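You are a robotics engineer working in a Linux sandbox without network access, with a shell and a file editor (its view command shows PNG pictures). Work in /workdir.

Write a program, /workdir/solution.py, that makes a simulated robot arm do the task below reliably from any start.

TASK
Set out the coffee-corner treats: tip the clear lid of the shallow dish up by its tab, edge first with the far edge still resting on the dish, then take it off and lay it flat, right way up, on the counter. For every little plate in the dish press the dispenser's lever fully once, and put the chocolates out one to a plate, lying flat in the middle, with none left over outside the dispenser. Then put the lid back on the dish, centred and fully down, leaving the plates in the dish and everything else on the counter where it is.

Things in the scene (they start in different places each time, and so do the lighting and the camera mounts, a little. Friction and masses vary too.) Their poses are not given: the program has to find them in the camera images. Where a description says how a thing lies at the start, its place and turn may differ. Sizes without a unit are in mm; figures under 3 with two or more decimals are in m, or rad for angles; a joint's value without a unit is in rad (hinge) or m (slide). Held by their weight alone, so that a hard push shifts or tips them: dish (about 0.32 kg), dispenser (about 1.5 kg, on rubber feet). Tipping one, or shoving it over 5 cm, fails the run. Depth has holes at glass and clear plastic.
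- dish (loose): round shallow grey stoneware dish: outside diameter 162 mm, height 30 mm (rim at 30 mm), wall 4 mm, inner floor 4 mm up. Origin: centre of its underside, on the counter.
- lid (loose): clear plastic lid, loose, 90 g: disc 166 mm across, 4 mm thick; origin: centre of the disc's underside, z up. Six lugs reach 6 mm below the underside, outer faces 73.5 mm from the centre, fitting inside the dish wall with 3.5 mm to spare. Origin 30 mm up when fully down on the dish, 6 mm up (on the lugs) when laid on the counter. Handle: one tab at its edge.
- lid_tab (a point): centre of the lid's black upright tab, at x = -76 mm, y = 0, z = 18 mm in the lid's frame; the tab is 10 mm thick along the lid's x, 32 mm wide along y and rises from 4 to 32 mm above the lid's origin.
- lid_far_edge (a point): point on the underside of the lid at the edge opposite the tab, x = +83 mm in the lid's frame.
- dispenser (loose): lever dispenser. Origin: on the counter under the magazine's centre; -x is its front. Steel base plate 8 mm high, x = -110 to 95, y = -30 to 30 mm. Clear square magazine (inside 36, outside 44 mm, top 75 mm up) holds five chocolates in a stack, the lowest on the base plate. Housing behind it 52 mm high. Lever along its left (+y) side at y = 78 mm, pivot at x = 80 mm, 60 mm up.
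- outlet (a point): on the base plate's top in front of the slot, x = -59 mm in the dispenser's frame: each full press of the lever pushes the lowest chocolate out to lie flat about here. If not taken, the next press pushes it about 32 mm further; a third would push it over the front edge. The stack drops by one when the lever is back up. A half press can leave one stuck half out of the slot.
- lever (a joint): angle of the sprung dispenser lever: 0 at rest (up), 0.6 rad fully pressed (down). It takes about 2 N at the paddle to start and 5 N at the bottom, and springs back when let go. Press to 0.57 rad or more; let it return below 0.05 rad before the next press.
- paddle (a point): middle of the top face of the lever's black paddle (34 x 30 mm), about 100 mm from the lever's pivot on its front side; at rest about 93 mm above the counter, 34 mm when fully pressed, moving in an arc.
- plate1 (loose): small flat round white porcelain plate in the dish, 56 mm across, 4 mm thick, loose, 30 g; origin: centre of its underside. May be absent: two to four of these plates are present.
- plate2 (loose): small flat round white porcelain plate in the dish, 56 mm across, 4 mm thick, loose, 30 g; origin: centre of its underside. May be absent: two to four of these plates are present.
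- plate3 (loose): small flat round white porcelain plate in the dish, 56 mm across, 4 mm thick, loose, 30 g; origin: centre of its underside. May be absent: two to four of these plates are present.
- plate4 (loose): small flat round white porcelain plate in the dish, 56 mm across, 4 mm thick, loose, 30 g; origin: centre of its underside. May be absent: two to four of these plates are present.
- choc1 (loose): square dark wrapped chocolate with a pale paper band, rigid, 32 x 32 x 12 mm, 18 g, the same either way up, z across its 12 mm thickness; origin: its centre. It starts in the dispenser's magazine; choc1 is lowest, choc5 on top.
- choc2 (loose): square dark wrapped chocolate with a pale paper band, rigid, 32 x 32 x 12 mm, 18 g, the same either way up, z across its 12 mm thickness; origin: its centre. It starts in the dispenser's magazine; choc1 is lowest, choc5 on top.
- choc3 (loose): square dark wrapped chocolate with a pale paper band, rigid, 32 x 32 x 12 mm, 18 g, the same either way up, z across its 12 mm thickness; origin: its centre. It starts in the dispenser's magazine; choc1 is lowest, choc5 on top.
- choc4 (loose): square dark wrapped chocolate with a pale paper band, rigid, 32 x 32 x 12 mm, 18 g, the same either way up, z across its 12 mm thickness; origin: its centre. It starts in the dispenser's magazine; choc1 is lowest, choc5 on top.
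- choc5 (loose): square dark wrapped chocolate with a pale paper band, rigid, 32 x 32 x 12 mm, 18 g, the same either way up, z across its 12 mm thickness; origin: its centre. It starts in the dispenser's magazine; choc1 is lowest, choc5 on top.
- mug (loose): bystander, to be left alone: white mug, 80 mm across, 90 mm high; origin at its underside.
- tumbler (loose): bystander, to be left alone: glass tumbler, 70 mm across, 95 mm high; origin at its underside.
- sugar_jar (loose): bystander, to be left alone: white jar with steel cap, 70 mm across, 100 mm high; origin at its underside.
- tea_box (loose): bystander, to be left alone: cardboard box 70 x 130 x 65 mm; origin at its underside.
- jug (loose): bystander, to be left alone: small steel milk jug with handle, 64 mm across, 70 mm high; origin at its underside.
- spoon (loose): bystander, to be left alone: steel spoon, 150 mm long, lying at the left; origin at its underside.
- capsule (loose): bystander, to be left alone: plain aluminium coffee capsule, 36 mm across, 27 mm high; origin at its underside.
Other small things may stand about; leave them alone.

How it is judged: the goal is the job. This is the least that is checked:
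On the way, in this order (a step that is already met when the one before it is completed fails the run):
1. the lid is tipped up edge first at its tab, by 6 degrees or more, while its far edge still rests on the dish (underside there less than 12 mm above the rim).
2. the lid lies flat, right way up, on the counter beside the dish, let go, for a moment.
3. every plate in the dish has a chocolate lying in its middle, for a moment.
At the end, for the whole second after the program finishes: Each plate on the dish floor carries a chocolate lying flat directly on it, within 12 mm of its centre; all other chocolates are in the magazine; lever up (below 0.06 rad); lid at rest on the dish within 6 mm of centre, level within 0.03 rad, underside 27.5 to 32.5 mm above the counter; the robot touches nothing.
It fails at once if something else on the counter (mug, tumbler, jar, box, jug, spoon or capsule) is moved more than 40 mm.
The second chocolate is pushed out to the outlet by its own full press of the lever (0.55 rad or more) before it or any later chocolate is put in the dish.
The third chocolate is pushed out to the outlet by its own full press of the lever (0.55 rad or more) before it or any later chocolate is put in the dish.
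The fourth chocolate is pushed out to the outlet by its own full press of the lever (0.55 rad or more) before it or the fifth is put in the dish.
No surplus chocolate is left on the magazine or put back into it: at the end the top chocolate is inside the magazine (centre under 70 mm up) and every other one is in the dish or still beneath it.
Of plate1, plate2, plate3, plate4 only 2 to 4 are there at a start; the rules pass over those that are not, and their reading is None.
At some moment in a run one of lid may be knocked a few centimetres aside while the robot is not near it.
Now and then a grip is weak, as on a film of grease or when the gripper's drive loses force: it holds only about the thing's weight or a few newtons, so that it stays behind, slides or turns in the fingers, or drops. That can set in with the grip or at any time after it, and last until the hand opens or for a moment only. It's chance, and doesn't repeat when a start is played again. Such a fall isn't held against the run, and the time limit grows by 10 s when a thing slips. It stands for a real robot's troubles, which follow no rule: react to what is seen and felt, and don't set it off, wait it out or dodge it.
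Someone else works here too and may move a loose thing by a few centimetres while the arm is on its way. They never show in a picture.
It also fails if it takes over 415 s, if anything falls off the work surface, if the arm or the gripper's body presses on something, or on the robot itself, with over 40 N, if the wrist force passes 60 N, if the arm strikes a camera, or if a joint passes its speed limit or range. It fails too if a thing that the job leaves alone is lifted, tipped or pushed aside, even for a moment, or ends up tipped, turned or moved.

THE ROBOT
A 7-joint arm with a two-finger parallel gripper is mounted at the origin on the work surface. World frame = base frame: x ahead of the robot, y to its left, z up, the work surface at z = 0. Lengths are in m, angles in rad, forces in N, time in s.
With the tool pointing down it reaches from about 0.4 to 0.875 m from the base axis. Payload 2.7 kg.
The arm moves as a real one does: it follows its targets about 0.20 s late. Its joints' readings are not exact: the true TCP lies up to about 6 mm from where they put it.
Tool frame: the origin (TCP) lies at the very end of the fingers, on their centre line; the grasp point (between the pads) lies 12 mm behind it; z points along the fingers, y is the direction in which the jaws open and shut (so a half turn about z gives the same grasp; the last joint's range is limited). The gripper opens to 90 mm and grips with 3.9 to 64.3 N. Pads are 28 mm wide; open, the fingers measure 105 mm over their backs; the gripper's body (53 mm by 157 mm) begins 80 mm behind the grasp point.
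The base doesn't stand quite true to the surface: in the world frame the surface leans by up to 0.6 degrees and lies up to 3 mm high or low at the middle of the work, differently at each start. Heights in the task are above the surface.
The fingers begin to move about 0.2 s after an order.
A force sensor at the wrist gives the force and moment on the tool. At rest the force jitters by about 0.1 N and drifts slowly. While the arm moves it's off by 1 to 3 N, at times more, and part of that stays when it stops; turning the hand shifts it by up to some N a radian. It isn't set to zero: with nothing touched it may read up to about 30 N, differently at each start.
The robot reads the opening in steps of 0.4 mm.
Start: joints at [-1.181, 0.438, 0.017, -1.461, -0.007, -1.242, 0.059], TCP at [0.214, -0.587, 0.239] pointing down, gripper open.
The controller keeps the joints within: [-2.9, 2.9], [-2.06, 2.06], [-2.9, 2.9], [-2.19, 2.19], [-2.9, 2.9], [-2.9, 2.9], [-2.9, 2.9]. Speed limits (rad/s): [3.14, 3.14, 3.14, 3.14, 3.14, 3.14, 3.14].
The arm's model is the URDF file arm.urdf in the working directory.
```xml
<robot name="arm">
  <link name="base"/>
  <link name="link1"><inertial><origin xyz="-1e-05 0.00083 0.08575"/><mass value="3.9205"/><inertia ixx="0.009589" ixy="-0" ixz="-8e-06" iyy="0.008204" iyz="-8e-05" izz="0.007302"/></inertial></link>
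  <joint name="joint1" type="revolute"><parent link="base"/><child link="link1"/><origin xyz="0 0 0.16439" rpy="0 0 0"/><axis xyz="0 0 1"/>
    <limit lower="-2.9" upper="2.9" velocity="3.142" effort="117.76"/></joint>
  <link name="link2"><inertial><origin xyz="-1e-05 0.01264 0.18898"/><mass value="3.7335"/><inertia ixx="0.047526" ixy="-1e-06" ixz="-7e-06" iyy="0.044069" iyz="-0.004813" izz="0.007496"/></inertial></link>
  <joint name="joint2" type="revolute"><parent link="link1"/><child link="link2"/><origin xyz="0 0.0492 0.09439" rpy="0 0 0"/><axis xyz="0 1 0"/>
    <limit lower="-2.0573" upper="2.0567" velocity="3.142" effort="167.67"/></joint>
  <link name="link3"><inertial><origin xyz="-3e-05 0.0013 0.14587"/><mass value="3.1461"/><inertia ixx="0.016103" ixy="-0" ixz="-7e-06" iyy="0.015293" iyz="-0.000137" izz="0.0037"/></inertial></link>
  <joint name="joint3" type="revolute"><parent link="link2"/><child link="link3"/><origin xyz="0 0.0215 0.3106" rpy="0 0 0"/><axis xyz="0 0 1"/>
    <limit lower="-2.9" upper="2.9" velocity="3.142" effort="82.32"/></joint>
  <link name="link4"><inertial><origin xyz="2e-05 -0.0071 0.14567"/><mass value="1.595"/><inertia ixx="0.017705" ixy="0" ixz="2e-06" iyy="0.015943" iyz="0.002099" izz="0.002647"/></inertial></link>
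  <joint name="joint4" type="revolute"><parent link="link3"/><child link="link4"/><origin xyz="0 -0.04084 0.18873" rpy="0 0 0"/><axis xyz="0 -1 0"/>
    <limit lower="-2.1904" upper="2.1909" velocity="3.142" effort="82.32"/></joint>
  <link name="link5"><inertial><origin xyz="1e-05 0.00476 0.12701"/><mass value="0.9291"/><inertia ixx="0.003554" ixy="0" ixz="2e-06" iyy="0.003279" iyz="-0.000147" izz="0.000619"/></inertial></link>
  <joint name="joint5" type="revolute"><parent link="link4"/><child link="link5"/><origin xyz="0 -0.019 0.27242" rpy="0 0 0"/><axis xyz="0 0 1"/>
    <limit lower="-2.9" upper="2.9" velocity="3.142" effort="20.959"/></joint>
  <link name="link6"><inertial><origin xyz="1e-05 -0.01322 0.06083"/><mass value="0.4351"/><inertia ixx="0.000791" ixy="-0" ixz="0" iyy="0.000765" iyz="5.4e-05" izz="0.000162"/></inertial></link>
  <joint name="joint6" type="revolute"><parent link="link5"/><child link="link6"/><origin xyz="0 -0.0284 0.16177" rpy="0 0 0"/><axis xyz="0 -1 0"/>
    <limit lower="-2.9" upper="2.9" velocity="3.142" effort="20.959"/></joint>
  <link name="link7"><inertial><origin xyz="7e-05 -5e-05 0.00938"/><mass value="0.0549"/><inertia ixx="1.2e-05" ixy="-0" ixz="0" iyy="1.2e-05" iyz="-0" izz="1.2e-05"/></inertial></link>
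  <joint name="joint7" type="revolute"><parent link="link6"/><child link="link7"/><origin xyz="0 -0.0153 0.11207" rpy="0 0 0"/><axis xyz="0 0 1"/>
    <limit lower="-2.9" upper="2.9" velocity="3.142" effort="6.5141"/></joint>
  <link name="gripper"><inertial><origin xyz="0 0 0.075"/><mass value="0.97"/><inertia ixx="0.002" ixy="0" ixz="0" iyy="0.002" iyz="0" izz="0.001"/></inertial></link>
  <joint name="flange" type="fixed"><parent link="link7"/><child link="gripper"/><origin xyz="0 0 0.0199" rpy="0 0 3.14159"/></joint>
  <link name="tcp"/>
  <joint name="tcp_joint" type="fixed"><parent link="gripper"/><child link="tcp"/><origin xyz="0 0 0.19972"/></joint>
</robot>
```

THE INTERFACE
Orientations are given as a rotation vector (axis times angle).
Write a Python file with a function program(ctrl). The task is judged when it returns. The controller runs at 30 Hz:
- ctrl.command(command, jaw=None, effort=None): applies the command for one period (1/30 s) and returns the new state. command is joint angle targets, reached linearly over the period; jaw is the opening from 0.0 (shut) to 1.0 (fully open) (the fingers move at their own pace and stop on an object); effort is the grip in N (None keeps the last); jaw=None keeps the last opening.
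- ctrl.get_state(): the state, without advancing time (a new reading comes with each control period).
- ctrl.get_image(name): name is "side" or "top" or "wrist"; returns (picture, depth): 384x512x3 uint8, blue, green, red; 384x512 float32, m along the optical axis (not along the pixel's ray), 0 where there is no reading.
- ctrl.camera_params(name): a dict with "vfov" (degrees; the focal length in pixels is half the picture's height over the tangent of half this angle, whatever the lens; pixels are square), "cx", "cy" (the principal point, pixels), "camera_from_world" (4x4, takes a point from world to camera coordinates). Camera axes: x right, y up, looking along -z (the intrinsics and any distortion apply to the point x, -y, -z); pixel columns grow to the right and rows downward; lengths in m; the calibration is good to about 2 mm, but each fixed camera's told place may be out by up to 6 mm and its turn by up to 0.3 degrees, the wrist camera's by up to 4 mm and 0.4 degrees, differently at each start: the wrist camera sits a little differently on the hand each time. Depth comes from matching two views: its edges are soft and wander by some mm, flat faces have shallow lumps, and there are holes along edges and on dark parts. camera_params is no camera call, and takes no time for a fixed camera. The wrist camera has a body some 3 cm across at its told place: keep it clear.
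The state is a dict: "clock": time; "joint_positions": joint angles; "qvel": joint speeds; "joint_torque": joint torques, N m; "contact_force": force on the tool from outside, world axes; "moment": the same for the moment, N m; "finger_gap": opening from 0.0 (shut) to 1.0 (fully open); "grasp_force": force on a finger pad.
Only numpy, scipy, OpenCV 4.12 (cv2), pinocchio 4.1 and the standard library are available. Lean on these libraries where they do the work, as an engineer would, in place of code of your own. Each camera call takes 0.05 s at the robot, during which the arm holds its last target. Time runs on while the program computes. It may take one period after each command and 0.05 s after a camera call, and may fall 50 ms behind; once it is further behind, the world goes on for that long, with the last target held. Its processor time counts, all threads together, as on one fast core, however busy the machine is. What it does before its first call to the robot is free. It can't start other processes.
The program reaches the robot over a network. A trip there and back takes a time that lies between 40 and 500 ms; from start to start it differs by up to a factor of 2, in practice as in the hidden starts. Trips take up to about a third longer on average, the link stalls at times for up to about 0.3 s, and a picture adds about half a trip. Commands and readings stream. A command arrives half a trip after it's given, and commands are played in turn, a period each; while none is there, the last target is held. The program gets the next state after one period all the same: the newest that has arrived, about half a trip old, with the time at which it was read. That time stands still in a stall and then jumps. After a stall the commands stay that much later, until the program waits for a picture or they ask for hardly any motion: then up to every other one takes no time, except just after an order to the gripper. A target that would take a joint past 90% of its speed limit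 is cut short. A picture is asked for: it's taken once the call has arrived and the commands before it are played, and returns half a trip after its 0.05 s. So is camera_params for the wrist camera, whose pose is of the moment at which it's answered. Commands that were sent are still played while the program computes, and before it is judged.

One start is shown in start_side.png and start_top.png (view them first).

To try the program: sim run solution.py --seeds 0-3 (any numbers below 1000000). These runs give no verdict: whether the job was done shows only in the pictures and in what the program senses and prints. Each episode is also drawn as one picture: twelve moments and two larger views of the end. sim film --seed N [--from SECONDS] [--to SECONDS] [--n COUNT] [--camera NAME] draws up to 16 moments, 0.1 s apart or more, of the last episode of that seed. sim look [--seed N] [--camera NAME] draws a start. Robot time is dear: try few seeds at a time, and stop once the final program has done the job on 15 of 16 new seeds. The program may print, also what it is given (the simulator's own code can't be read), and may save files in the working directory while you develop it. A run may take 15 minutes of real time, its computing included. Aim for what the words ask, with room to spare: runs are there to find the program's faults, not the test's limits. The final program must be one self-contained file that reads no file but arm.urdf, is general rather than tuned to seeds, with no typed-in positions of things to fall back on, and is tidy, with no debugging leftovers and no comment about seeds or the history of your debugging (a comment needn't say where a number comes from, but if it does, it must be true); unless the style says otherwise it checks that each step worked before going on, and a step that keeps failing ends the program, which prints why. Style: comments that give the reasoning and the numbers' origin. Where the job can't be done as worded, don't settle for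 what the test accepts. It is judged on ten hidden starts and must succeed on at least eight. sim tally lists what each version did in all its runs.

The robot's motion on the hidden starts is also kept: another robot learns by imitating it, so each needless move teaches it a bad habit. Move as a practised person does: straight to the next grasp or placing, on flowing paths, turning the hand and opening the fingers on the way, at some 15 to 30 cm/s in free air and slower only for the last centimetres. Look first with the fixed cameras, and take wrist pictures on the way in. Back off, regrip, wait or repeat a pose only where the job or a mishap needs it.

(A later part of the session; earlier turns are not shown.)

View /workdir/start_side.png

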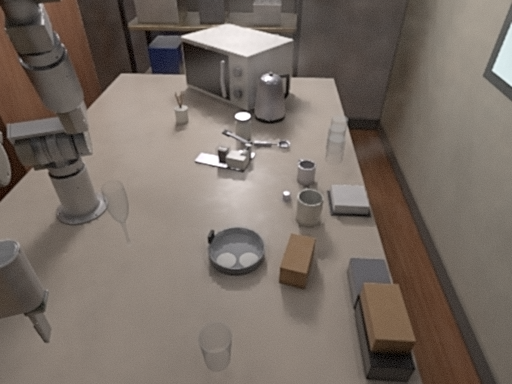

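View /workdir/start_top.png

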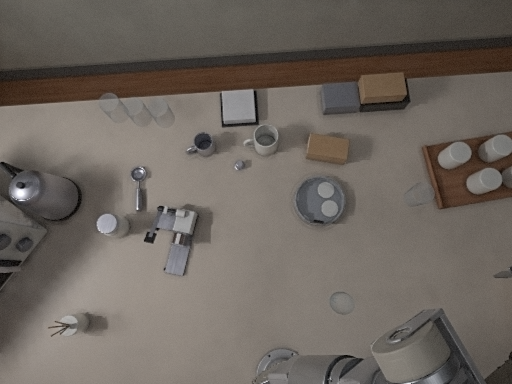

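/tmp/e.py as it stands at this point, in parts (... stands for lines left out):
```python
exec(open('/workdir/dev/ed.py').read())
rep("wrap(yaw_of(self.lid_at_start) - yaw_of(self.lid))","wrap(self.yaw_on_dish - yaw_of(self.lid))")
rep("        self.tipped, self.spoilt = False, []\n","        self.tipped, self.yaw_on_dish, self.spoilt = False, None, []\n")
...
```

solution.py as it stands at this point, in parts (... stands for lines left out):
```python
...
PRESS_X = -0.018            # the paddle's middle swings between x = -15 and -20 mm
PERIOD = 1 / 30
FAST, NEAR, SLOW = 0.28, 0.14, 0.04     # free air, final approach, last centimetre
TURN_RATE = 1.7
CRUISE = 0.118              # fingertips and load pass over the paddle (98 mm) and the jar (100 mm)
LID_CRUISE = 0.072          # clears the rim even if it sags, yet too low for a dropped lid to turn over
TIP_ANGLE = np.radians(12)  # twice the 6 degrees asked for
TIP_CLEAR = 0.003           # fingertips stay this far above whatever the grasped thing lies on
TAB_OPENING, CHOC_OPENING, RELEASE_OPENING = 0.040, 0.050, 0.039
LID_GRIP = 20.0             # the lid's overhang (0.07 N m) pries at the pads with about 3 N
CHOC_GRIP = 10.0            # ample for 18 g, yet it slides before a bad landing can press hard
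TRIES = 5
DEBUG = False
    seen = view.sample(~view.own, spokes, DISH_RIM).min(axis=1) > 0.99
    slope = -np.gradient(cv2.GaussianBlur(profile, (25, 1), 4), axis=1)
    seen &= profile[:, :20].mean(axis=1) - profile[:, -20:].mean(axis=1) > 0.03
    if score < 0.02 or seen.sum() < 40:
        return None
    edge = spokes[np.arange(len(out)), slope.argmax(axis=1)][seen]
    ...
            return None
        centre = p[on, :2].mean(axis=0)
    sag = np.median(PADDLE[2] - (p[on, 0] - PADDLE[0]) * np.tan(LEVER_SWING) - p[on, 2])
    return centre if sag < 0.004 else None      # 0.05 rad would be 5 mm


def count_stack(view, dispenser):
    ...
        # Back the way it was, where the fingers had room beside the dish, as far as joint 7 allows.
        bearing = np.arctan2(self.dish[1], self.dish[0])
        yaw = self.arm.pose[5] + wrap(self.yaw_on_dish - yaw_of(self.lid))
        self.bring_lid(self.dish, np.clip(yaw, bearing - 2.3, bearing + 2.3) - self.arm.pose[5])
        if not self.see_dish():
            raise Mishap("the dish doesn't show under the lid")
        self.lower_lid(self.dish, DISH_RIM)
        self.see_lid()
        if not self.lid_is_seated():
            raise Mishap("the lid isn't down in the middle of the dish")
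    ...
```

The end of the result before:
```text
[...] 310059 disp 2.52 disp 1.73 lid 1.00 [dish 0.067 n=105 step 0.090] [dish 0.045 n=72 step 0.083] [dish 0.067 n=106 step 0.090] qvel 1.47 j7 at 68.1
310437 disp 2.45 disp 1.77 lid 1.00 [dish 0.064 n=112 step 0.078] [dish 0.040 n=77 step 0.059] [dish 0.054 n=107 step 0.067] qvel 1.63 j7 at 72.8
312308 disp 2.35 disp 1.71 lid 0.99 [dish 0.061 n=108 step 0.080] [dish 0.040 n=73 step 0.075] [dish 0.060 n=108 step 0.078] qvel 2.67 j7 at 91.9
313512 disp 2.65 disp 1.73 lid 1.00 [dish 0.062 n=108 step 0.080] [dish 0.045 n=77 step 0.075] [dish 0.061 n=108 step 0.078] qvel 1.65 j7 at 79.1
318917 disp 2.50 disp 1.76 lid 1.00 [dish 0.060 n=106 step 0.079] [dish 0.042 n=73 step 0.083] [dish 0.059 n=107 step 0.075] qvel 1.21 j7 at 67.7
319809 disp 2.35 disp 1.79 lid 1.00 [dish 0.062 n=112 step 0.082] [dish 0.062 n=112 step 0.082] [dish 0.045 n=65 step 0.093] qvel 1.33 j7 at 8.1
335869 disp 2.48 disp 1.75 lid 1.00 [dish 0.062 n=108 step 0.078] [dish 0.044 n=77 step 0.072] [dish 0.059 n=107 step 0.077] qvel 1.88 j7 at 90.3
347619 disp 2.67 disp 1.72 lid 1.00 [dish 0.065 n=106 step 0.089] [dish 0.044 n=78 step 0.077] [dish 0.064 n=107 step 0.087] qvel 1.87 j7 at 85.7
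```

```bash
cd /workdir; cat > /tmp/e.py <<'E'
exec(open('/workdir/dev/ed.py').read())
rep("LID_GRIP = 20.0             # the lid's overhang (0.07 N m) pries at the pads with about 3 N\nCHOC_GRIP = 10.0            # ample for 18 g, yet it slides before a bad landing can press hard",
"# A load slides in the pads at about 2.3 times the grip (measured), which caps the force of a bad landing.\nLID_GRIP = 13.0             # the lid's overhang (0.07 N m) pries at the pads with only 3 N\nCHOC_GRIP = 10.0            # ample for 18 g")
rep("TURN_RATE = 1.7","TURN_RATE = 1.5")
rep("seen.sum() < 40","seen.sum() < 30")
rep('''    return centre if sag < 0.004 else None      # 0.05 rad would be 5 mm
''','''    hidden = view.sample(view.own, Grid(apply(dispenser, np.r_[centre, 0]), 0.018, 0.003).xy, PADDLE[2]).mean()
    return centre if sag < 0.004 and hidden < 0.03 else None        # 0.05 rad would be a sag of 5 mm
''')
between("        self.bring_lid(self.dish, np.clip(","        self.lower_lid(self.dish, DISH_RIM)",'''        self.bring_lid(self.dish, np.clip(yaw, bearing - 2.3, bearing + 2.3) - self.arm.pose[5])
        if self.see_dish() and apart(self.dish, self.lid[:3, 3]) > 0.02:    # it was moved: aim from nearer
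            self.bring_lid(self.dish, 0.0)
            self.see_dish()
''')
save()
E
python3 /tmp/e.py; sed -n 1,460p solution.py
```

```bash
cd /workdir; sed -n '/^class Job/,$p' solution.py
```

```text
"""Set out the coffee-corner treats: uncover the dish, serve one chocolate per plate, cover it.

The top camera gives the layout. Every grasp, press and placing is then aimed from one wrist
picture taken a few centimetres short of it, which cancels the arm's own position error and
catches things that were moved meanwhile. The arm is stiff (10 N/mm, measured on the counter) and
news of a contact comes about half a second late, so contacts are planned from geometry; force
and finger gap only confirm them.

Units are m, rad, s, N. A pose is (x, y, z, tilt about x, tilt about y, yaw), a frame its 4x4
matrix. The hand's frame is the TCP's turned upright: x towards the wrist camera, y along the
jaws' travel, z up the fingers.
"""
from collections import namedtuple
from itertools import product

import cv2
import numpy as np
import pinocchio as pin
from scipy import fft
from scipy.optimize import least_squares, lsq_linear

cv2.setNumThreads(1)        # all threads' time counts, and helpers would only add overhead

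# Sizes from the task description.
JAW_SPAN, PAD_HALF, FINGER_THICK = 0.090, 0.014, 0.0075
BODY_HALF, BODY_RISE = np.array([0.0265, 0.0785]), 0.092    # the gripper's body, above the fingertips
DISH_R, DISH_INNER_R, DISH_FLOOR, DISH_RIM = 0.081, 0.077, 0.004, 0.030
LID_R, LID_THICK, LUG = 0.083, 0.004, 0.006
TAB_X, TAB_TOP, TAB_THICK, TAB_WIDTH = -0.076, 0.032, 0.010, 0.032
PLATE_R, PLATE_TOP = 0.028, 0.008
CHOC_SIDE, CHOC_THICK, STACK = 0.032, 0.012, 5
BASE_TOP, OUTLET_X = 0.008, -0.059
PIVOT_X, PIVOT_Z = 0.080, 0.060
PADDLE = np.array([-0.0145, 0.078, 0.093])      # at rest: 100 mm from the pivot, 33 mm above it
LEVER_SWING = 0.3           # the paddle's heights (93, 34 mm) put the 0.6 rad stroke evenly about level
PADDLE_RISE = 0.0036        # and the paddle's top this far above the lever's centre line

# The fingers as the wrist camera's depth shows them, checked by touching the counter.
FINGER_SIDE, PAD_LENGTH = 0.0138, 0.0498
LID_HOLE_R = 0.0823         # the hole that the lid leaves in the depth, measured; a little under LID_R

# Motion.
PRESS_X = -0.018            # the paddle's middle swings between x = -15 and -20 mm
PERIOD = 1 / 30
FAST, NEAR, SLOW = 0.28, 0.14, 0.04     # free air, final approach, last centimetre
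TURN_RATE = 1.5
CRUISE = 0.118              # fingertips and load pass over the paddle (98 mm) and the jar (100 mm)
LID_CRUISE = 0.072          # clears the rim even if it sags, yet too low for a dropped lid to turn over
TIP_ANGLE = np.radians(12)  # twice the 6 degrees asked for
TIP_CLEAR = 0.003           # fingertips stay this far above whatever the grasped thing lies on
TAB_OPENING, CHOC_OPENING, RELEASE_OPENING = 0.040, 0.050, 0.039
# A load slides in the pads at about 2.3 times the grip (measured), which caps the force of a bad landing.
LID_GRIP = 13.0             # the lid's overhang (0.07 N m) pries at the pads with only 3 N
CHOC_GRIP = 10.0            # ample for 18 g
TRIES = 5
DEBUG = False


class Failure(Exception):
    """A step that can't be done or keeps failing; ends the program."""


class Mishap(Exception):
    """A slip, a miss or a bump: look again and retry."""


# ---------------------------------------------------------------------------------- geometry

def frame(x=0.0, y=0.0, z=0.0, tilt_x=0.0, tilt_y=0.0, yaw=0.0):
    T = np.eye(4)
    T[:3, :3] = pin.exp3(np.array([tilt_x, tilt_y, 0.0])) @ pin.exp3(np.array([0.0, 0.0, yaw]))
    T[:3, 3] = x, y, z
    return T


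def pose_of(T):
    axis = np.cross([0.0, 0.0, 1.0], T[:3, 2])
    tilt = axis * np.arctan2(np.linalg.norm(axis), T[2, 2]) / max(np.linalg.norm(axis), 1e-12)
    level = pin.exp3(-tilt) @ T[:3, :3]
    return np.r_[T[:3, 3], tilt[:2], np.arctan2(level[1, 0], level[0, 0])]


def yaw_of(T):
    return pose_of(T)[5]


def apply(T, points):
    return np.asarray(points) @ T[:3, :3].T + T[:3, 3]


def inv(T):
    return np.linalg.inv(T)


def raised(T, dz):
    return frame(z=dz) @ T


def apart(a, b):
    """Horizontal distance between points."""
    return np.linalg.norm(np.asarray(a)[..., :2] - np.asarray(b)[..., :2], axis=-1)


def wrap(angle, period=2 * np.pi):
    return (angle + period / 2) % period - period / 2


def unwound(T):
    """A hand frame's pose, its yaw within half a turn of its bearing from the base, as joint 7 needs."""
    pose, bearing = pose_of(T), np.arctan2(T[1, 3], T[0, 3])
    pose[5] = bearing + wrap(pose[5] - bearing)
    return pose


def box_distance(points, half):
    """Signed distance of 2-D points from a centred rectangle."""
    d = np.abs(points) - half
    return np.linalg.norm(np.maximum(d, 0), axis=-1) + np.minimum(d.max(axis=-1), 0)


def disc(radius, cell, size=None):
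    n = int(round((size or radius) / cell))
    return (np.hypot(*np.mgrid[-n:n + 1, -n:n + 1]) * cell <= radius).astype(np.float32)


def ring(inner, outer, cell, size=None):
    """Averaging kernel over an annulus."""
    k = disc(outer, cell, size) - (disc(inner, cell, size or outer) if inner else 0)
    return k / k.sum()


def grow(mask, pixels):
    return cv2.dilate(mask.astype(np.uint8), disc(pixels, 1).astype(np.uint8)) > 0


def shrink(mask, pixels):
    return ~grow(~mask, pixels)


class Grid:
    """A square raster on the counter; rows run along x, columns along y."""

    def __init__(self, centre, half, cell):
        self.cell, self.size = cell, 2 * int(round(half / cell)) + 1
        self.corner = np.asarray(centre[:2]) - cell * (self.size // 2)
        self.xy = self.corner + cell * np.moveaxis(np.mgrid[:self.size, :self.size], 0, -1)

    def index(self, xy):
        i = np.clip(np.rint((xy[..., :2] - self.corner) / self.cell).astype(int), 0, self.size - 1)
        return i[..., 0], i[..., 1]

    def peak(self, score):
        i = np.unravel_index(np.argmax(score), score.shape)
        return self.xy[i], score[i]


def correlate(image, kernel):
    return cv2.filter2D(image.astype(np.float32), -1, kernel, borderType=cv2.BORDER_CONSTANT)


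# --------------------------------------------------------------------------------------- arm

class Arm:
    """Streams smooth Cartesian paths to the joint controller."""

    UPRIGHT = np.diag([1.0, -1.0, -1.0, 1.0])
    DRIVEN = [0, 1, 3, 4, 5, 6]         # joint 3 rests: six joints suffice and the elbow stays up
    BLEND = np.hanning(17)[1:-1] / 8    # half a second of averaging rounds corners and eases the ends

    def __init__(self, ctrl):
        self.ctrl = ctrl
        self.model = pin.buildModelFromUrdf("arm.urdf")
        self.data = self.model.createData()
        self.tcp = self.model.getFrameId("tcp")
        self.limit = self.model.upperPositionLimit - 0.02
        self.state = ctrl.get_state()
        self.q = np.array(self.state["joint_positions"])
        self.pose = pose_of(self.forward(self.q))
        self.opening, self.effort = JAW_SPAN, LID_GRIP
        self.load = None                # width of what is being carried
        self.held_until = None          # where the hand last was with its load in place

    def forward(self, q):
        pin.framesForwardKinematics(self.model, self.data, np.asarray(q))
        return self.data.oMf[self.tcp].homogeneous @ self.UPRIGHT

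    def inverse(self, goal):
        """Joint angles for a frame. Inside 0.44 m the elbow is at its limit: the hand leans to reach."""
        q, driven = self.q.copy(), self.DRIVEN
        weight = np.array([1, 1, 1, 0.02, 0.02, 0.2])       # place first, then yaw, then tilt
        for _ in range(10):
            T = self.forward(q)
            error = np.r_[goal[:3, 3] - T[:3, 3], pin.log3(goal[:3, :3] @ T[:3, :3].T)]
            J = pin.computeFrameJacobian(self.model, self.data, q, self.tcp, pin.LOCAL_WORLD_ALIGNED)
            change = lsq_linear(weight[:, None] * J[:, driven], weight * error, method="bvls",
                                bounds=((-self.limit - q)[driven], (self.limit - q)[driven])).x
            q[driven] += change
            if np.abs(change).max() < 1e-3:
                break
        return q

    @property
    def target(self):
        return frame(*self.pose)

    @property
    def actual(self):
        return self.forward(self.state["joint_positions"])

    @property
    def gap(self):
        return self.state["finger_gap"] * JAW_SPAN

    @property
    def lift(self):
        """Upward force on the hand. Its offset hardly changes while the hand points down."""
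        return self.state["contact_force"][2]

    def easiest(self, T):
        """T or its half turn, which is the same grasp: whichever turns the hand less."""
        def effort(option):
            yaw, bearing = unwound(option)[5], np.arctan2(option[1, 3], option[0, 3])
            twist = abs(yaw - bearing)      # this is about joint 7's angle
            return abs(yaw - self.pose[5]) + 0.5 * twist + 10 * max(0, twist - 2.0)
        return min(T, T @ frame(yaw=np.pi), key=effort)

    def step(self, pose):
        self.pose = pose
        self.q = self.inverse(frame(*pose))
        self.state = self.ctrl.command(self.q, jaw=self.opening / JAW_SPAN, effort=self.effort)
        if self.load and abs(self.gap - self.load) < 0.002:
            self.held_until = self.actual[:3, 3]

    def hold(self, seconds):
        for _ in range(round(seconds / PERIOD)):
            self.step(self.pose)

    def settle(self, within=0.004):
        """Let the lagging arm catch up with its target."""
        self.hold(0.3)
        for _ in range(45):
            if np.linalg.norm(self.actual[:3, 3] - self.pose[:3]) < within:
                break
            self.step(self.pose)

    def leg(self, start, T, speed):
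        """Poses, one per period, from start to frame T."""
        line = np.linspace(start, unwound(T), 40)
        # A long chord would pass too near the base, where the arm can't fold far enough and tall
        # things stand, so it may cut inside the arc between its ends by 6 cm at most.
        radius = apart(line, [0, 0])
        arc = np.linspace(radius[0], radius[-1], len(line))
        least = np.maximum(arc - 0.06, np.minimum(arc, 0.44))
        line[:, :2] *= np.maximum(1, least / radius)[:, None]
        d = np.diff(line, axis=0)
        t = np.r_[0, np.cumsum(np.maximum(np.linalg.norm(d[:, :3], axis=1) / speed,
                                          np.linalg.norm(d[:, 3:], axis=1) / TURN_RATE) + 1e-6)]
        ticks = np.linspace(0, t[-1], int(np.ceil(t[-1] / PERIOD)) + 1)[1:]
        return np.stack([np.interp(ticks, t, column) for column in line.T], axis=1)

    def move(self, *legs, guard=None):
        """Flow through legs of (frame, speed) or (frame, speed, opening to take up on that leg).

        Raises Mishap, after stopping, if the load is lost or the hand is pushed up by more than
        guard newtons.
        """
        samples, last = [], self.pose
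        for T, speed, *opening in legs:
            poses = self.leg(last, T, speed)
            samples += [(pose, opening) for pose in poses]
            last = poses[-1]
        window = [(self.pose, [])] * len(self.BLEND)
        samples += [samples[-1]] * (len(window) - 1)
        rest, lost = self.lift, False
        while samples:
            window = window[1:] + [samples.pop(0)]
            for opening in window[len(window) // 2][1]:
                self.opening = opening
            self.step(self.BLEND @ np.array([pose for pose, _ in window]))
            if guard and self.lift - rest > guard:
                self.back_off()
            if not lost and self.load_has_shifted():
                lost, samples = True, [window[-1]] * (len(window) - 1)      # coast to a stop
        if lost:
            self.check_load()
            raise Mishap("it moved in the fingers")

    def back_off(self):
        """The target has run on into an obstacle: bring it back above the hand at once."""
        free = pose_of(raised(self.actual, 0.004))
        free[5] = self.pose[5]
        for pose in np.linspace(self.pose, free, 4)[1:]:
            self.step(pose)
        raise Mishap("the hand met something on its way down")

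    def load_has_shifted(self):
        """The fingers shut when the load is gone, and are pried apart when it swings between them."""
        return self.load is not None and not -0.005 < self.gap - self.load < 0.0015

    def check_load(self):
        if not self.load_has_shifted():
            return
        self.hold(0.3)
        if self.gap < self.load / 2:
            self.load = None
            raise Mishap("it slipped out of the fingers")
        self.load = self.gap
        raise Mishap("it twisted in the fingers")

    def grip(self, width, effort):
        """Close on a thing of the given width and check that it is there."""
        self.opening, self.effort = 0.0, effort
        before, gaps = self.gap, []
        for _ in range(75):
            self.step(self.pose)
            gaps.append((self.state["clock"], self.gap))
            earlier = [gap for clock, gap in gaps if clock < gaps[-1][0] - 0.09]
            stopped = earlier and earlier[-1] - self.gap < 0.0005 and self.gap < before - 0.002
            if stopped or self.state["grasp_force"] > 0.8 * effort and abs(self.gap - width) < 0.001:
                break
        if abs(self.gap - width) > 0.003:
            closed_to = self.gap
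            self.release(before)
            raise Mishap(f"the fingers closed to {1e3 * closed_to:.0f} mm, not {1e3 * width:.0f}")
        self.load, self.held_until = max(width, self.gap), self.actual[:3, 3]

    def release(self, opening):
        """The fingers start as late as the arm does, so a short head start frees the load."""
        self.opening, self.load = opening, None
        self.hold(0.23)


# ----------------------------------------------------------------------------------- cameras

class Camera:
    def __init__(self, ctrl, name):
        self.ctrl, self.name = ctrl, name
        params = ctrl.camera_params(name)
        f = 192 / np.tan(np.radians(params["vfov"]) / 2)
        self.K = np.array([[f, 0, -params["cx"]], [0, -f, -params["cy"]], [0, 0, -1.0]])
        v, u = np.mgrid[:384, :512].astype(np.float32)
        self.rays = np.dstack([(u - params["cx"]) / f, (params["cy"] - v) / f, -np.ones_like(u)])
        self.rays = self.rays.astype(np.float32)
        self.mount = inv(params["camera_from_world"])

    def points(self, depth, T):
        return cv2.transform(self.rays * depth[..., None], T[:3])

    def look(self):
        return View(self, *self.ctrl.get_image(self.name), self.mount)


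class WristCamera(Camera):
    """Its mount is kept relative to the hand, so that a picture costs one trip and not two."""

    def __init__(self, ctrl, arm):
        super().__init__(ctrl, "wrist")
        self.arm = arm
        self.mount = inv(arm.actual) @ self.mount
        self.mount[:3, 3] -= self.mount_error(ctrl.get_image("wrist")[1])

    def mount_error(self, depth):
        """The told mount is out by up to 4 mm: see by how much the open fingers seem displaced."""
        x, y, z = self.points(depth, self.mount)[depth > 0].T
        along_pad = (z > 0.010) & (z < 0.042)
        errors = []
        for side in (-1, 1):
            face = along_pad & (np.abs(x) < 0.006) & (np.abs(side * y - JAW_SPAN / 2) < 0.007)
            behind = side * (y - np.median(y[face]))
            flank = along_pad & (behind > 0.0015) & (behind < 0.006) & (np.abs(x - FINGER_SIDE) < 0.008)
            ledge = ((behind > 0.0009) & (behind < 0.0021) & (np.abs(z - PAD_LENGTH) < 0.008)
                     & (np.abs(x - np.median(x[flank]) + PAD_HALF - 0.002) < 0.009))
            errors.append([np.median(x[flank]) - FINGER_SIDE, np.median(y[face]) - side * JAW_SPAN / 2,
                           np.median(z[ledge]) - PAD_LENGTH])
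        error = np.mean(errors, axis=0)
        if not np.linalg.norm(error) < 0.010:
            raise Failure("the wrist camera doesn't show the open fingers where they should be")
        return error

    def look(self, within=0.004):
        self.arm.settle(within)
        picture, depth = self.ctrl.get_image("wrist")
        self.arm.state = self.ctrl.get_state()
        hand = self.arm.actual
        return View(self, picture, depth, hand @ self.mount, hand, 0.0 if self.arm.load else self.arm.gap)


class View:
    """One picture, with each pixel's place and its height above the counter as seen in it."""

    def __init__(self, camera, picture, depth, T, hand=None, free_gap=0.0):
        self.camera, self.T, self.hand = camera, T, hand
        self.points = camera.points(depth, T)
        self.own = np.zeros(depth.shape, bool)          # pixels of the hand and its load
        if hand is not None:
            self.in_hand = np.where((depth > 0)[..., None], camera.points(depth, camera.mount), -1)
            x, y, z = np.moveaxis(self.in_hand, -1, 0)
            between_pads = (np.abs(y) < free_gap / 2 - 0.005) & (z < PAD_LENGTH - 0.01)
            self.own = grow((z > -0.012) & (np.abs(x) < 0.045) & (np.abs(y) < 0.1) & ~between_pads, 4)
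        self.solid = (depth > 0) & ~self.own
        self.glass = grow(shrink(depth == 0, 2), 2) & ~self.own     # holes wider than edge dropouts
        self.plane = self.fit_counter()
        self.height = self.points[..., 2] - self.ground(self.points).astype(np.float32)
        blue, green, red = cv2.split(cv2.GaussianBlur(picture.astype(np.float32), (0, 0), 0.8))
        counter = (self.solid & (np.abs(self.height) < 0.003))[::4, ::4]

        def relative(image):
            return image - np.median(image[::4, ::4][counter])
        # Colours are taken relative to the counter, which cancels the lighting, and as ratios, which
        # ignore shadows. Measured: blueness +0.10 on the dish; redness -0.03 on grey and white
        # things and +0.03 or more on a chocolate's wrapper, even where it gleams.
        self.blueness = relative((blue - red) / (blue + red + 1))
        self.redness = relative((red - green) / (red + green + 1))
        self.brightness = green / np.median(green[::4, ::4][counter])

    def fit_counter(self):
        p = self.points[::4, ::4][self.solid[::4, ::4]].astype(float)
        p = p[np.abs(p[:, 2]) < 0.025]
        A = np.c_[p[:, :2], np.ones(len(p))]
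        plane = np.array([0, 0, np.percentile(p[:, 2], 35)])
        for band in (0.006, 0.003, 0.002, 0.002):
            on = np.abs(p[:, 2] - A @ plane) < band
            plane = np.linalg.lstsq(A[on], p[on, 2], rcond=None)[0]
        return plane

    def ground(self, p):
        return self.plane[0] * p[..., 0] + self.plane[1] * p[..., 1] + self.plane[2]

    def level(self, xy, height=0.0, yaw=0.0):
        """A frame parallel to the counter, at a height above it."""
        xy = np.asarray(xy)
        return frame(xy[0], xy[1], self.ground(xy) + height, self.plane[1], -self.plane[0], yaw)

    def height_of(self, p):
        return p[..., 2] - self.ground(p)

    def sample(self, image, xy, height):
        """The image's values where the points xy, at a height, would show; 0 outside it."""
        on_plane = np.array([[1, 0, 0], [0, 1, 0], self.plane + [0, 0, height], [0, 0, 1]])
        uv = cv2.perspectiveTransform(np.ascontiguousarray(xy, np.float32),
                                      self.camera.K @ inv(self.T)[:3] @ on_plane)
        return cv2.remap(image.astype(np.float32), uv, None, cv2.INTER_LINEAR)

    def rays(self, mask):
        return self.camera.rays[mask] @ self.T[:3, :3].T


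# -------------------------------------------------------------------------------- perception

def outline_radius(T, origin, rays, thickness):
    """How far from its axis rays pass a disc that reaches from frame T up by thickness."""
    o, d = apply(inv(T), origin), rays @ T[:3, :3]
    return np.min([np.linalg.norm(o[:2] + d[:, :2] * (z - o[2]) / d[:, 2:], axis=1)
                   for z in (0, thickness)], axis=0)


def lid_outline(view, T, band):
    """Rays through the edge of the hole that the lid, about at T, leaves in the depth."""
    below = view.solid & (view.height_of(T[:3, 3]) + 0.01 > view.height)
    rays = view.rays((view.glass & grow(below, 1)) | (below & grow(view.glass, 1)))
```

```text
class Job:
    def __init__(self, ctrl):
        self.arm = Arm(ctrl)
        self.wrist = WristCamera(ctrl, self.arm)
        self.overview = Camera(ctrl, "top").look()
        self.view = self.overview           # always the latest view: it supplies the counter's plane
        middle, reach = np.array([0.55, 0.0]), 0.55         # covers the arm's working range
        self.dish = find_lid_centre(self.view, middle, reach)
        self.dispenser = find_dispenser(self.view, middle, reach, np.radians(np.arange(-180, 180, 10)), 0.006)
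        if self.dish is None or self.dispenser is None:
            raise Failure("the top camera doesn't show both the lid and the dispenser")
        self.lid = find_lid(self.view, self.dish)
        if self.lid is None:                # the tab is only 3 pixels thick here: leave it to the wrist camera
            self.lid = self.view.level(self.dish, DISH_RIM, np.arctan2(self.dish[1], self.dish[0]))
        self.lid_at_start, self.lid_seen_from = self.lid, None
        self.held = None                    # frame, in the hand, of what the fingers hold
        self.tipped, self.yaw_on_dish, self.spoilt = False, None, []
        self.plates, self.served, self.dispensed = 0, 0, 0
        self.last_seen = None               # where to start looking for a stray chocolate
        self.overtravel = 0.0018            # the arm gives about this much under 10 N on the lever

    def run(self):
        self.retry("taking the lid off", self.uncover)
        self.serve()
        self.retry("putting the lid back", self.cover)
        self.say(f"done: {self.plates} chocolates served and the lid back on")

    def say(self, text):
        print(f"{self.arm.state['clock']:6.1f} s  {text}")

    def retry(self, what, step):
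        for _ in range(TRIES):
            try:
                return step()
            except Mishap as mishap:
                self.say(f"{what}: {mishap}")
                reason = mishap
        raise Failure(f"{what} failed {TRIES} times; the last time, {reason}")

    def look(self, within=0.004):
        self.view = self.wrist.look(within)
        return self.view

    def go(self, T, opening=None):
        """Travel to frame T: up out of whatever the fingers are in, across, and down if T is low."""
        here, jaw = self.arm.target, [] if opening is None else [opening]
        far = apart(here[:3, 3], T[:3, 3]) > 0.07
        safe = self.view.ground(here[:3, 3]) + CRUISE if far else min(T[2, 3], here[2, 3] + 0.045)
        legs = [(raised(here, safe - here[2, 3]), FAST)] if here[2, 3] < safe - 0.01 else []
        low = CRUISE - self.view.height_of(T[:3, 3])
        if far and low > 0.01:
            way = (here[:2, 3] - T[:2, 3]) / apart(here[:3, 3], T[:3, 3])
            legs.append((frame(*(low * way), low) @ T, FAST, *jaw))
        self.arm.move(*legs, (T, FAST, *jaw))

    def viewpoint(self, xy, height, yaw, back):
        """A hand frame that stops short of xy, so that the fingers hide nothing there."""
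        T = self.view.level(xy, height, yaw) @ frame(-back)
        T[:2, 3] *= max(1, 0.42 / apart(T[:3, 3], [0, 0]))      # the arm folds little further
        return T

    def see_dish(self):
        dish = find_dish(self.view, self.dish)
        if dish is not None:
            self.dish = dish
        return dish is not None

    # The lid

    def uncover(self):
        self.put_down_lid()
        self.see_lid()
        self.see_dish()
        off_centre = apart(self.lid[:3, 3], self.dish)
        if self.tipped and not self.spoilt and self.lies_flat(self.lid) and off_centre > LID_R + DISH_R + 0.02:
            self.say("the lid fell flat beside the dish and can stay there")
            return
        # The hand has to turn to the dispenser anyway, so it may do any part of that with the lid.
        turns = np.linspace(0, unwound(self.dispenser @ self.facing())[5] - unwound(self.tab_grasp())[5], 5)
        parking, turn = choose_parking(self.overview, self.lid_at_start, self.lid, turns, self.dish,
                                       self.dispenser, self.spoilt)
        self.take_lid()
        if not self.tipped or off_centre < 0.01:
            self.yaw_on_dish = yaw_of(self.lid)
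            self.tip_lid()
        self.bring_lid(parking, turn)
        self.lower_lid(parking, LUG)
        lid = find_lid(self.look(), parking)        # between the open fingers, before the hand leaves
        if lid is None or not self.lies_flat(lid):
            self.see_lid()
            if not self.lies_flat(self.lid):
                self.spoilt.append(parking)
                raise Mishap("the lid doesn't lie flat there")
        self.say("the lid lies on the counter")

    def cover(self):
        self.put_down_lid()
        self.see_lid()
        if self.lid_is_seated():
            return
        self.take_lid()
        # Back the way it was, where the fingers had room beside the dish, as far as joint 7 allows.
        bearing = np.arctan2(self.dish[1], self.dish[0])
        yaw = self.arm.pose[5] + wrap(self.yaw_on_dish - yaw_of(self.lid))
        self.bring_lid(self.dish, np.clip(yaw, bearing - 2.3, bearing + 2.3) - self.arm.pose[5])
        if self.see_dish() and apart(self.dish, self.lid[:3, 3]) > 0.02:    # it was moved: aim from nearer
            self.bring_lid(self.dish, 0.0)
            self.see_dish()
        self.lower_lid(self.dish, DISH_RIM)
        self.see_lid()
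        if not self.lid_is_seated():
            raise Mishap("the lid isn't down in the middle of the dish")

    def lies_flat(self, lid):
        self.say(f"DBG flat {np.degrees(np.arccos(lid[2, 2])):.1f} {1e3 * self.view.height_of(lid[:3, 3]):.1f}")
        return lid[2, 2] > np.cos(0.05) and abs(self.view.height_of(lid[:3, 3]) - LUG) < 0.004

    def lid_is_seated(self):
        if apart(self.lid[:3, 3], self.dish) > 0.05 or not self.see_dish():
            return False
        off, height = apart(self.lid[:3, 3], self.dish), self.view.height_of(self.lid[:3, 3])
        self.say(f"the lid is {1e3 * off:.1f} mm off centre and {1e3 * height:.1f} mm up")
        # A lug can only be on the rim if the lid is 3.5 mm off centre; it then tilts it by 0.04 rad.
        return off < 0.004 and abs(height - DISH_RIM) < 0.002 and self.lid[2, 2] > np.cos(0.03)

    def tab_grasp(self):
        """Jaws across the tab's thickness, so that the pads' faces bear the lid's overhang."""
        return self.arm.easiest(self.lid @ frame(TAB_X, 0, LID_THICK + TIP_CLEAR, yaw=np.pi / 2))

    def see_lid(self):
        """Look at the lid from just short of its tab; from further off if the tab doesn't show."""
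        if np.array_equal(self.arm.pose, self.lid_seen_from):
            return
        for higher, back in ((0.0, 0.04), (0.04, 0.10), (0.14, 0.05)):
            grasp = self.tab_grasp()
            height = max(self.view.height_of(grasp[:3, 3]) + 0.065, 0.10) + higher
            self.go(self.viewpoint(grasp[:2, 3], height, yaw_of(grasp), back), TAB_OPENING)
            centre = find_lid_centre(self.look(), self.lid[:3, 3], 0.12 + higher)
            if centre is None:
                continue
            lid = find_lid(self.view, centre)
            if lid is not None:
                self.lid, self.lid_seen_from = lid, self.arm.pose
                self.say(f"DBG lid {np.round(pose_of(lid) * [1e3, 1e3, 1e3, 57.3, 57.3, 57.3], 1)}")
                return
            self.lid = frame(*(centre - self.lid[:2, 3])) @ self.lid
        raise Mishap("the lid and its tab don't show in the wrist camera")

    def take_lid(self):
        grasp = self.tab_grasp()
        self.arm.move((grasp @ frame(z=0.045), FAST, TAB_OPENING), (grasp @ frame(z=0.008), NEAR), (grasp, SLOW),
                      guard=15)
        self.arm.grip(TAB_THICK, LID_GRIP)
        self.held = inv(grasp) @ self.lid       # the pads square the lid to the hand, should that lean

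    def carry_lid(self, *legs):
        """Move the held lid through legs given as its own frames, keeping track of where it is."""
        try:
            self.arm.move(*[(T @ inv(self.held), speed) for T, speed in legs])
        finally:
            T = self.arm.target @ self.held
            self.lid = self.view.level(T[:2, 3], LUG, yaw_of(T))

    def see_held_lid(self, within=0.004):
        self.look(within)
        self.arm.check_load()
        new = find_held_lid(self.view, self.held)
        self.say(f"DBG held {np.round(pose_of(inv(self.held) @ new) * [1e3, 1e3, 1e3, 57.3, 57.3, 57.3], 1)}")
        self.held = new

    def tip_lid(self):
        """Swing the lid up about the farthest point of the rim that it rests on."""
        angle = np.linspace(0, 2 * np.pi, 180)
        rim = np.c_[self.dish + DISH_R * np.c_[np.cos(angle), np.sin(angle)], np.full(180, self.lid[2, 3])]
        rim = apply(inv(self.lid), rim)
        hinge = self.lid @ frame(np.max(rim[apart(rim, [0, 0]) < LID_R + 0.002, 0], initial=0))
        # The hand leads the swing by a thirtieth, which keeps the far edge down on the rim
        # whatever small angle the pads gave the lid as they closed.
        swing = [hinge @ frame(tilt_y=a) @ inv(hinge) @ self.lid @ frame(TAB_X, tilt_y=a / 30) @ frame(-TAB_X)
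                 for a in np.linspace(0, TIP_ANGLE, 5)[1:]]
        self.carry_lid(*[(T, SLOW) for T in swing])
        self.see_held_lid()
        lid = self.view.hand @ self.held
        tilt = -np.arcsin(lid[2, 0])
        edge = self.view.height_of(apply(lid, [LID_R, 0, 0])) - DISH_RIM
        self.say(f"the lid is tipped by {np.degrees(tilt):.1f} degrees, far edge {1e3 * edge:+.1f} mm from the rim")
        slid = apply(self.held, [TAB_X, 0, TAB_TOP])[2] < 0.016        # 25 mm of it were gripped
        if tilt < np.radians(8) or edge > 0.007 or slid:
            raise Mishap("it shifted in the fingers as it was tipped")
        self.tipped = True

    def bring_lid(self, xy, turn):
        """Lift the lid clear, levelling it, and carry it to above xy, turning it about its centre."""
        lid = self.arm.target @ self.held
        start, yaw, legs = lid[:2, 3], yaw_of(lid), []
        if lid[2, 0] > 0.03:        # the far edge is the higher: levelling it first would press it down
            lid = raised(lid, 0.03)
            legs.append((lid, NEAR))
        height = max(LID_CRUISE, self.view.height_of(apply(lid, [TAB_X, 0, 0])))
        legs.append((self.view.level(start, height, yaw), NEAR))
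        legs += [(self.view.level(start + s * (xy - start), height + s * (LID_CRUISE - height), yaw + s * turn), 0.22)
                 for s in (0.25, 0.5, 0.75, 1.0)]
        self.carry_lid(*legs)
        self.see_held_lid(0.002)

    def lower_lid(self, xy, height):
        """Set the lid down level and let go."""
        goal = self.view.level(xy, height, yaw_of(self.lid))
        self.carry_lid((raised(goal, 0.025), NEAR), (raised(goal, 0.012), NEAR / 2), (goal, SLOW))
        self.arm.hold(0.1)
        self.arm.release(TAB_OPENING)
        self.lid = goal

    def put_down_lid(self):
        """After a mishap that left the lid in the fingers: lower the tab and let go, to grip afresh."""
        if self.arm.load:
            self.arm.load = None
            over_dish = apart(self.lid[:3, 3], self.dish) < LID_R + DISH_R
            centred = apart(self.lid[:3, 3], self.dish) < 0.007
            self.lower_lid(self.dish if centred else self.lid[:2, 3], (DISH_RIM if over_dish else LUG) + 0.003)

    # The dispenser

    def facing(self):
        """The hand's turn at the dispenser: jaws across it, joint 7 near the middle of its range."""
        return frame(yaw=0 if self.dispenser[:2, 0] @ self.dispenser[:2, 3] > 0 else np.pi)

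    def dispense(self):
        """One full press of the lever; returns the chocolate that it pushed out."""
        turn = self.facing()
        hand = self.dispenser @ frame(*PADDLE) @ turn
        self.go(self.viewpoint(hand[:2, 3], CRUISE + 0.005, yaw_of(hand), 0.035), 0.0)
        yaws = yaw_of(self.dispenser) + np.radians(np.arange(-24, 25, 3))
        dispenser = find_dispenser(self.look(), self.dispenser[:3, 3], 0.08, yaws, 0.003)
        if dispenser is None:
            raise Mishap("the dispenser doesn't show in the wrist camera")
        self.say(f"DBG dispenser {np.round(pose_of(dispenser) * [1e3, 1e3, 1e3, 57.3, 57.3, 57.3], 1)}")
        self.dispenser = dispenser
        if self.at_outlet():
            raise Mishap("a chocolate is out already")
        paddle = find_paddle(self.view, dispenser)
        if paddle is None:
            raise Mishap("the paddle doesn't show whole and up")
        self.press(dispenser @ frame(*(paddle - PADDLE[:2])), turn)
        # Up until the lever is back, then round the magazine to above the outlet.
        self.arm.move((dispenser @ frame(PRESS_X, PADDLE[1], 0.112) @ turn, NEAR),
                      (dispenser @ frame(OUTLET_X, 0.03, 0.107) @ turn, FAST, CHOC_OPENING),
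                      (dispenser @ frame(OUTLET_X, 0, 0.095) @ turn, FAST))
        self.look()
        chocolate = self.at_outlet()
        if not chocolate:
            raise Mishap("no chocolate lies at the outlet")
        return chocolate

    def at_outlet(self):
        """The chocolate that is right out of the slot, if any; keeps count of those that have left."""
        self.last_seen = apply(self.dispenser, [OUTLET_X, 0, 0])
        out = [c for c in find_chocolates(self.view, self.dispenser, self.last_seen, 0.07)
               if np.abs(apply(inv(self.dispenser), c.frame[:3, 3])[:2]).max() > 0.038]
        left = count_stack(self.view, self.dispenser)
        self.say(f"DBG left {left} out {[np.round(1e3 * apply(inv(self.dispenser), c.frame[:3, 3]), 1) for c in out]}")
        gone = max(self.served + len(out), 0 if left is None else STACK - left)
        if gone > self.served and not out:
            self.dispensed = gone
            raise Mishap("a chocolate has left the magazine but isn't at the outlet")
        self.dispensed = gone
        return out[0] if out else None

    def press(self, dispenser, turn):
        """Push the paddle down with the shut fingertips until the lever's stop is felt."""
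        # The pressed paddle slopes down to the front, so it is the fingertips' rear edge that bears.
        stop = (PIVOT_Z + PADDLE_RISE / np.cos(LEVER_SWING)
                - (PIVOT_X - PRESS_X - PAD_HALF) * np.tan(LEVER_SWING))

        def at(z):
            return dispenser @ frame(PRESS_X, PADDLE[1], z) @ turn
        rest = self.arm.lift
        self.arm.move((at(0.112), FAST), (at(stop + 0.008), 0.09), (at(stop - self.overtravel), SLOW), guard=25)
        for _ in range(4):
            for _ in range(round(0.8 / PERIOD)):        # the arm's lag and a trip, with time to spare
                self.arm.step(self.arm.pose)
                resisted = self.arm.lift - rest > 9         # the spring alone gives 6 to 7 N here
                if resisted and self.arm.actual[2, 3] - self.arm.pose[2] < 0.006:
                    self.say(f"DBG the lever is at its stop, with {self.arm.lift - rest:.1f} N")
                    return
            if resisted:
                raise Mishap("the lever is held up short of its stop")
            self.overtravel += 0.001
            self.arm.step(self.arm.pose - [0, 0, 0.001, 0, 0, 0])
        raise Failure("the lever's stop can't be felt")

    # The chocolates

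    def serve(self):
        for _ in range(STACK + TRIES):
            self.retry("serving a chocolate", self.serve_one)
            # Each placing is checked at the next visit to the dish, the last one on the way out.
            if self.served >= self.plates > 0 and not self.see_plates()[0]:
                if self.dispensed > self.served:
                    raise Failure("more chocolates are out than there are plates")
                return
        raise Failure("the chocolates won't stay on their plates")

    def serve_one(self):
        if not self.arm.load:
            chocolate = self.seek() if self.dispensed > self.served else self.dispense()
            if chocolate is None:
                return
            self.pick(chocolate)
        try:
            self.place()
        except Mishap:
            self.last_seen = self.arm.held_until
            raise

    def seek(self):
        """Find a chocolate that is neither on a plate nor in the magazine; None if it fell on a plate."""
        outlet = apply(self.dispenser, [OUTLET_X, 0, 0])[:2]
        places = [self.last_seen[:2], self.dish, (self.dish + outlet) / 2, outlet]
        for height in (CRUISE, CRUISE + 0.12):
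            for place in places:
                if apart(place, self.dish) < DISH_R:
                    strays = self.see_plates()[1]
                    if strays or self.served >= self.dispensed:
                        return strays[0] if strays else None
                else:
                    self.go(self.viewpoint(place, height, self.arm.pose[5], 0.03), CHOC_OPENING)
                    self.look()
                chocolate = self.stray_outside_dish()
                if chocolate and apart(chocolate.frame[:3, 3], self.arm.pose) > 0.1:    # too far to aim from
                    self.go(self.viewpoint(chocolate.frame[:2, 3], CRUISE, self.arm.pose[5], 0.03), CHOC_OPENING)
                    self.look()
                    chocolate = self.stray_outside_dish()
                if chocolate:
                    return chocolate
        raise Failure("a dropped chocolate can't be found")

    def stray_outside_dish(self):
        self.see_dish()
        strays = [c for c in find_chocolates(self.view, self.dispenser, self.arm.pose, 0.3)
                  if apart(c.frame[:3, 3], self.dish) > DISH_R]
        return min(strays, key=lambda c: apart(c.frame[:3, 3], self.arm.pose), default=None)

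    def pick(self, chocolate):
        """Grip a chocolate by two opposite edges, at its centre, so that it has no cause to turn."""
        T = chocolate.frame
        self.last_seen = T[:3, 3]
        self.say(f"DBG pick {np.round(pose_of(T) * [1e3, 1e3, 1e3, 57.3, 57.3, 57.3], 1)} {chocolate.height:.4f}")
        height = max(chocolate.height - chocolate_underside(T) + TIP_CLEAR, chocolate.height - 0.003)
        room_at = hand_room(self.view, np.r_[T[:2, 3], height], self.dispenser, T)
        options = []
        for axis, aside, opening in product((T[:3, 0], T[:3, 1]), (0, 0.005, -0.005, 0.01, -0.01),
                                            (CHOC_OPENING, CHOC_SIDE + 0.011, CHOC_SIDE + 0.006)):
            grasp = self.arm.easiest(self.view.level(T[:2, 3], height, np.arctan2(axis[0], -axis[1])) @ frame(aside))
            room = min(room_at(grasp, opening), (opening - CHOC_SIDE) / 2, 0.006)
            turn = abs(wrap(yaw_of(grasp) - self.arm.pose[5]))
            merit = room - 0.03 * abs(axis[2]) - 0.002 * turn - 0.3 * abs(aside)
            options.append((merit, room, opening, grasp))
        _, room, opening, grasp = max(options, key=lambda option: option[0])
        self.descend(grasp, room, opening)
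        self.arm.grip(CHOC_SIDE, CHOC_GRIP)
        self.held = inv(grasp) @ T

    def descend(self, T, room, *opening):
        """Come down on frame T from straight above; in a tight spot, slowly enough to feel a bump."""
        if room > 0.0005:
            legs = (raised(T, 0.009), NEAR), (T, SLOW)
        else:       # half a second at this speed adds 25 N at most
            legs = (raised(T, 0.03), SLOW), (T, 0.005)
        self.arm.move((raised(T, 0.055), 0.22, *opening), *legs, guard=15 if room > 0.0005 else 6)

    def see_plates(self):
        """Look into the dish; returns the plates not yet served and the chocolates out of place."""
        for height in (CRUISE, CRUISE + 0.05):
            self.go(self.viewpoint(self.dish, height, self.arm.pose[5], 0.06))
            self.look()
            self.arm.check_load()
            plates = find_plates(self.view, self.dish) if self.see_dish() else []
            if len(plates) >= max(2, self.plates):
                break
        else:
            raise Failure("the dish and its plates don't show in the wrist camera")
        strays, bare = find_chocolates(self.view, self.dispenser, self.dish, DISH_R), []
        for plate in plates:
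            on = [c for c in strays if c.flat and apart(c.frame[:3, 3], plate) < 0.008
                  and abs(c.height - PLATE_TOP - CHOC_THICK / 2) < 0.003]
            self.say(f"DBG plate {np.round(1e3 * (plate - self.dish))} {[np.round(1e3 * np.r_[c.frame[:2, 3] - plate, c.height], 1) for c in on]}")
            strays = [c for c in strays if not any(c is other for other in on)]
            bare += [] if on else [plate]
        self.plates, self.served = len(plates), len(plates) - len(bare)
        if strays:
            self.last_seen = self.dish
        return bare, strays

    def place(self):
        bare, strays = self.see_plates()
        if not bare:
            raise Failure("there is a chocolate in the hand and no plate for it")
        held = find_held_chocolate(self.view, self.held)
        self.say(f"DBG held {np.round(1e3 * held[:3, 3], 1)} {np.degrees(pose_of(held)[4]):.1f}")
        # A plate with no stray on it, and far ones first, so as not to pass low over served ones.
        plate = max(bare, key=lambda p: min([apart(p, c.frame[:3, 3]) for c in strays] + [0.05])
                    + 0.01 * apart(p, self.arm.pose))
        # A tilted chocolate is set on its low edge and falls flat from there. It would stay upright
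        # within 21 degrees of the vertical, so one that is held on edge is leaned over first.
        tilt = np.arctan2(held[0, 2], held[2, 2])
        lean = np.radians(35) if abs(tilt) > np.radians(55) else 0.0
        slope = wrap(tilt + lean, np.pi)
        fall = np.sign(slope) * (CHOC_SIDE * (1 - np.cos(slope)) + CHOC_THICK * abs(np.sin(slope))) / 2
        height = PLATE_TOP + chocolate_underside(frame(tilt_y=slope))
        room_at, options = hand_room(self.view, np.r_[plate, PLATE_TOP + TIP_CLEAR], self.dispenser), []
        for turn in np.radians(np.arange(-60, 61, 10)):
            upright = self.view.level(plate, height, self.arm.pose[5] + turn) @ frame(fall)
            room = room_at(upright @ frame(-held[0, 3]), RELEASE_OPENING)
            options.append((min(room, 0.0025) - 0.002 * abs(turn), room, upright))
        _, room, upright = max(options, key=lambda option: option[0])
        self.say(f"DBG room {1e3 * room:.1f} turn {np.degrees(wrap(yaw_of(upright) - self.arm.pose[5])):.0f}")
        # Until they open, the fingers are 3.5 mm further from their surroundings.
        self.descend(upright @ frame(tilt_y=lean) @ frame(*-held[:3, 3]), room + 0.0035)
        self.arm.hold(0.1)
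        self.arm.check_load()
        self.arm.release(RELEASE_OPENING)
        self.served, self.last_seen = self.served + 1, self.dish


def program(ctrl):
    try:
        Job(ctrl).run()
    except Failure as failure:
        print(f"Stopped: {failure}.")
```

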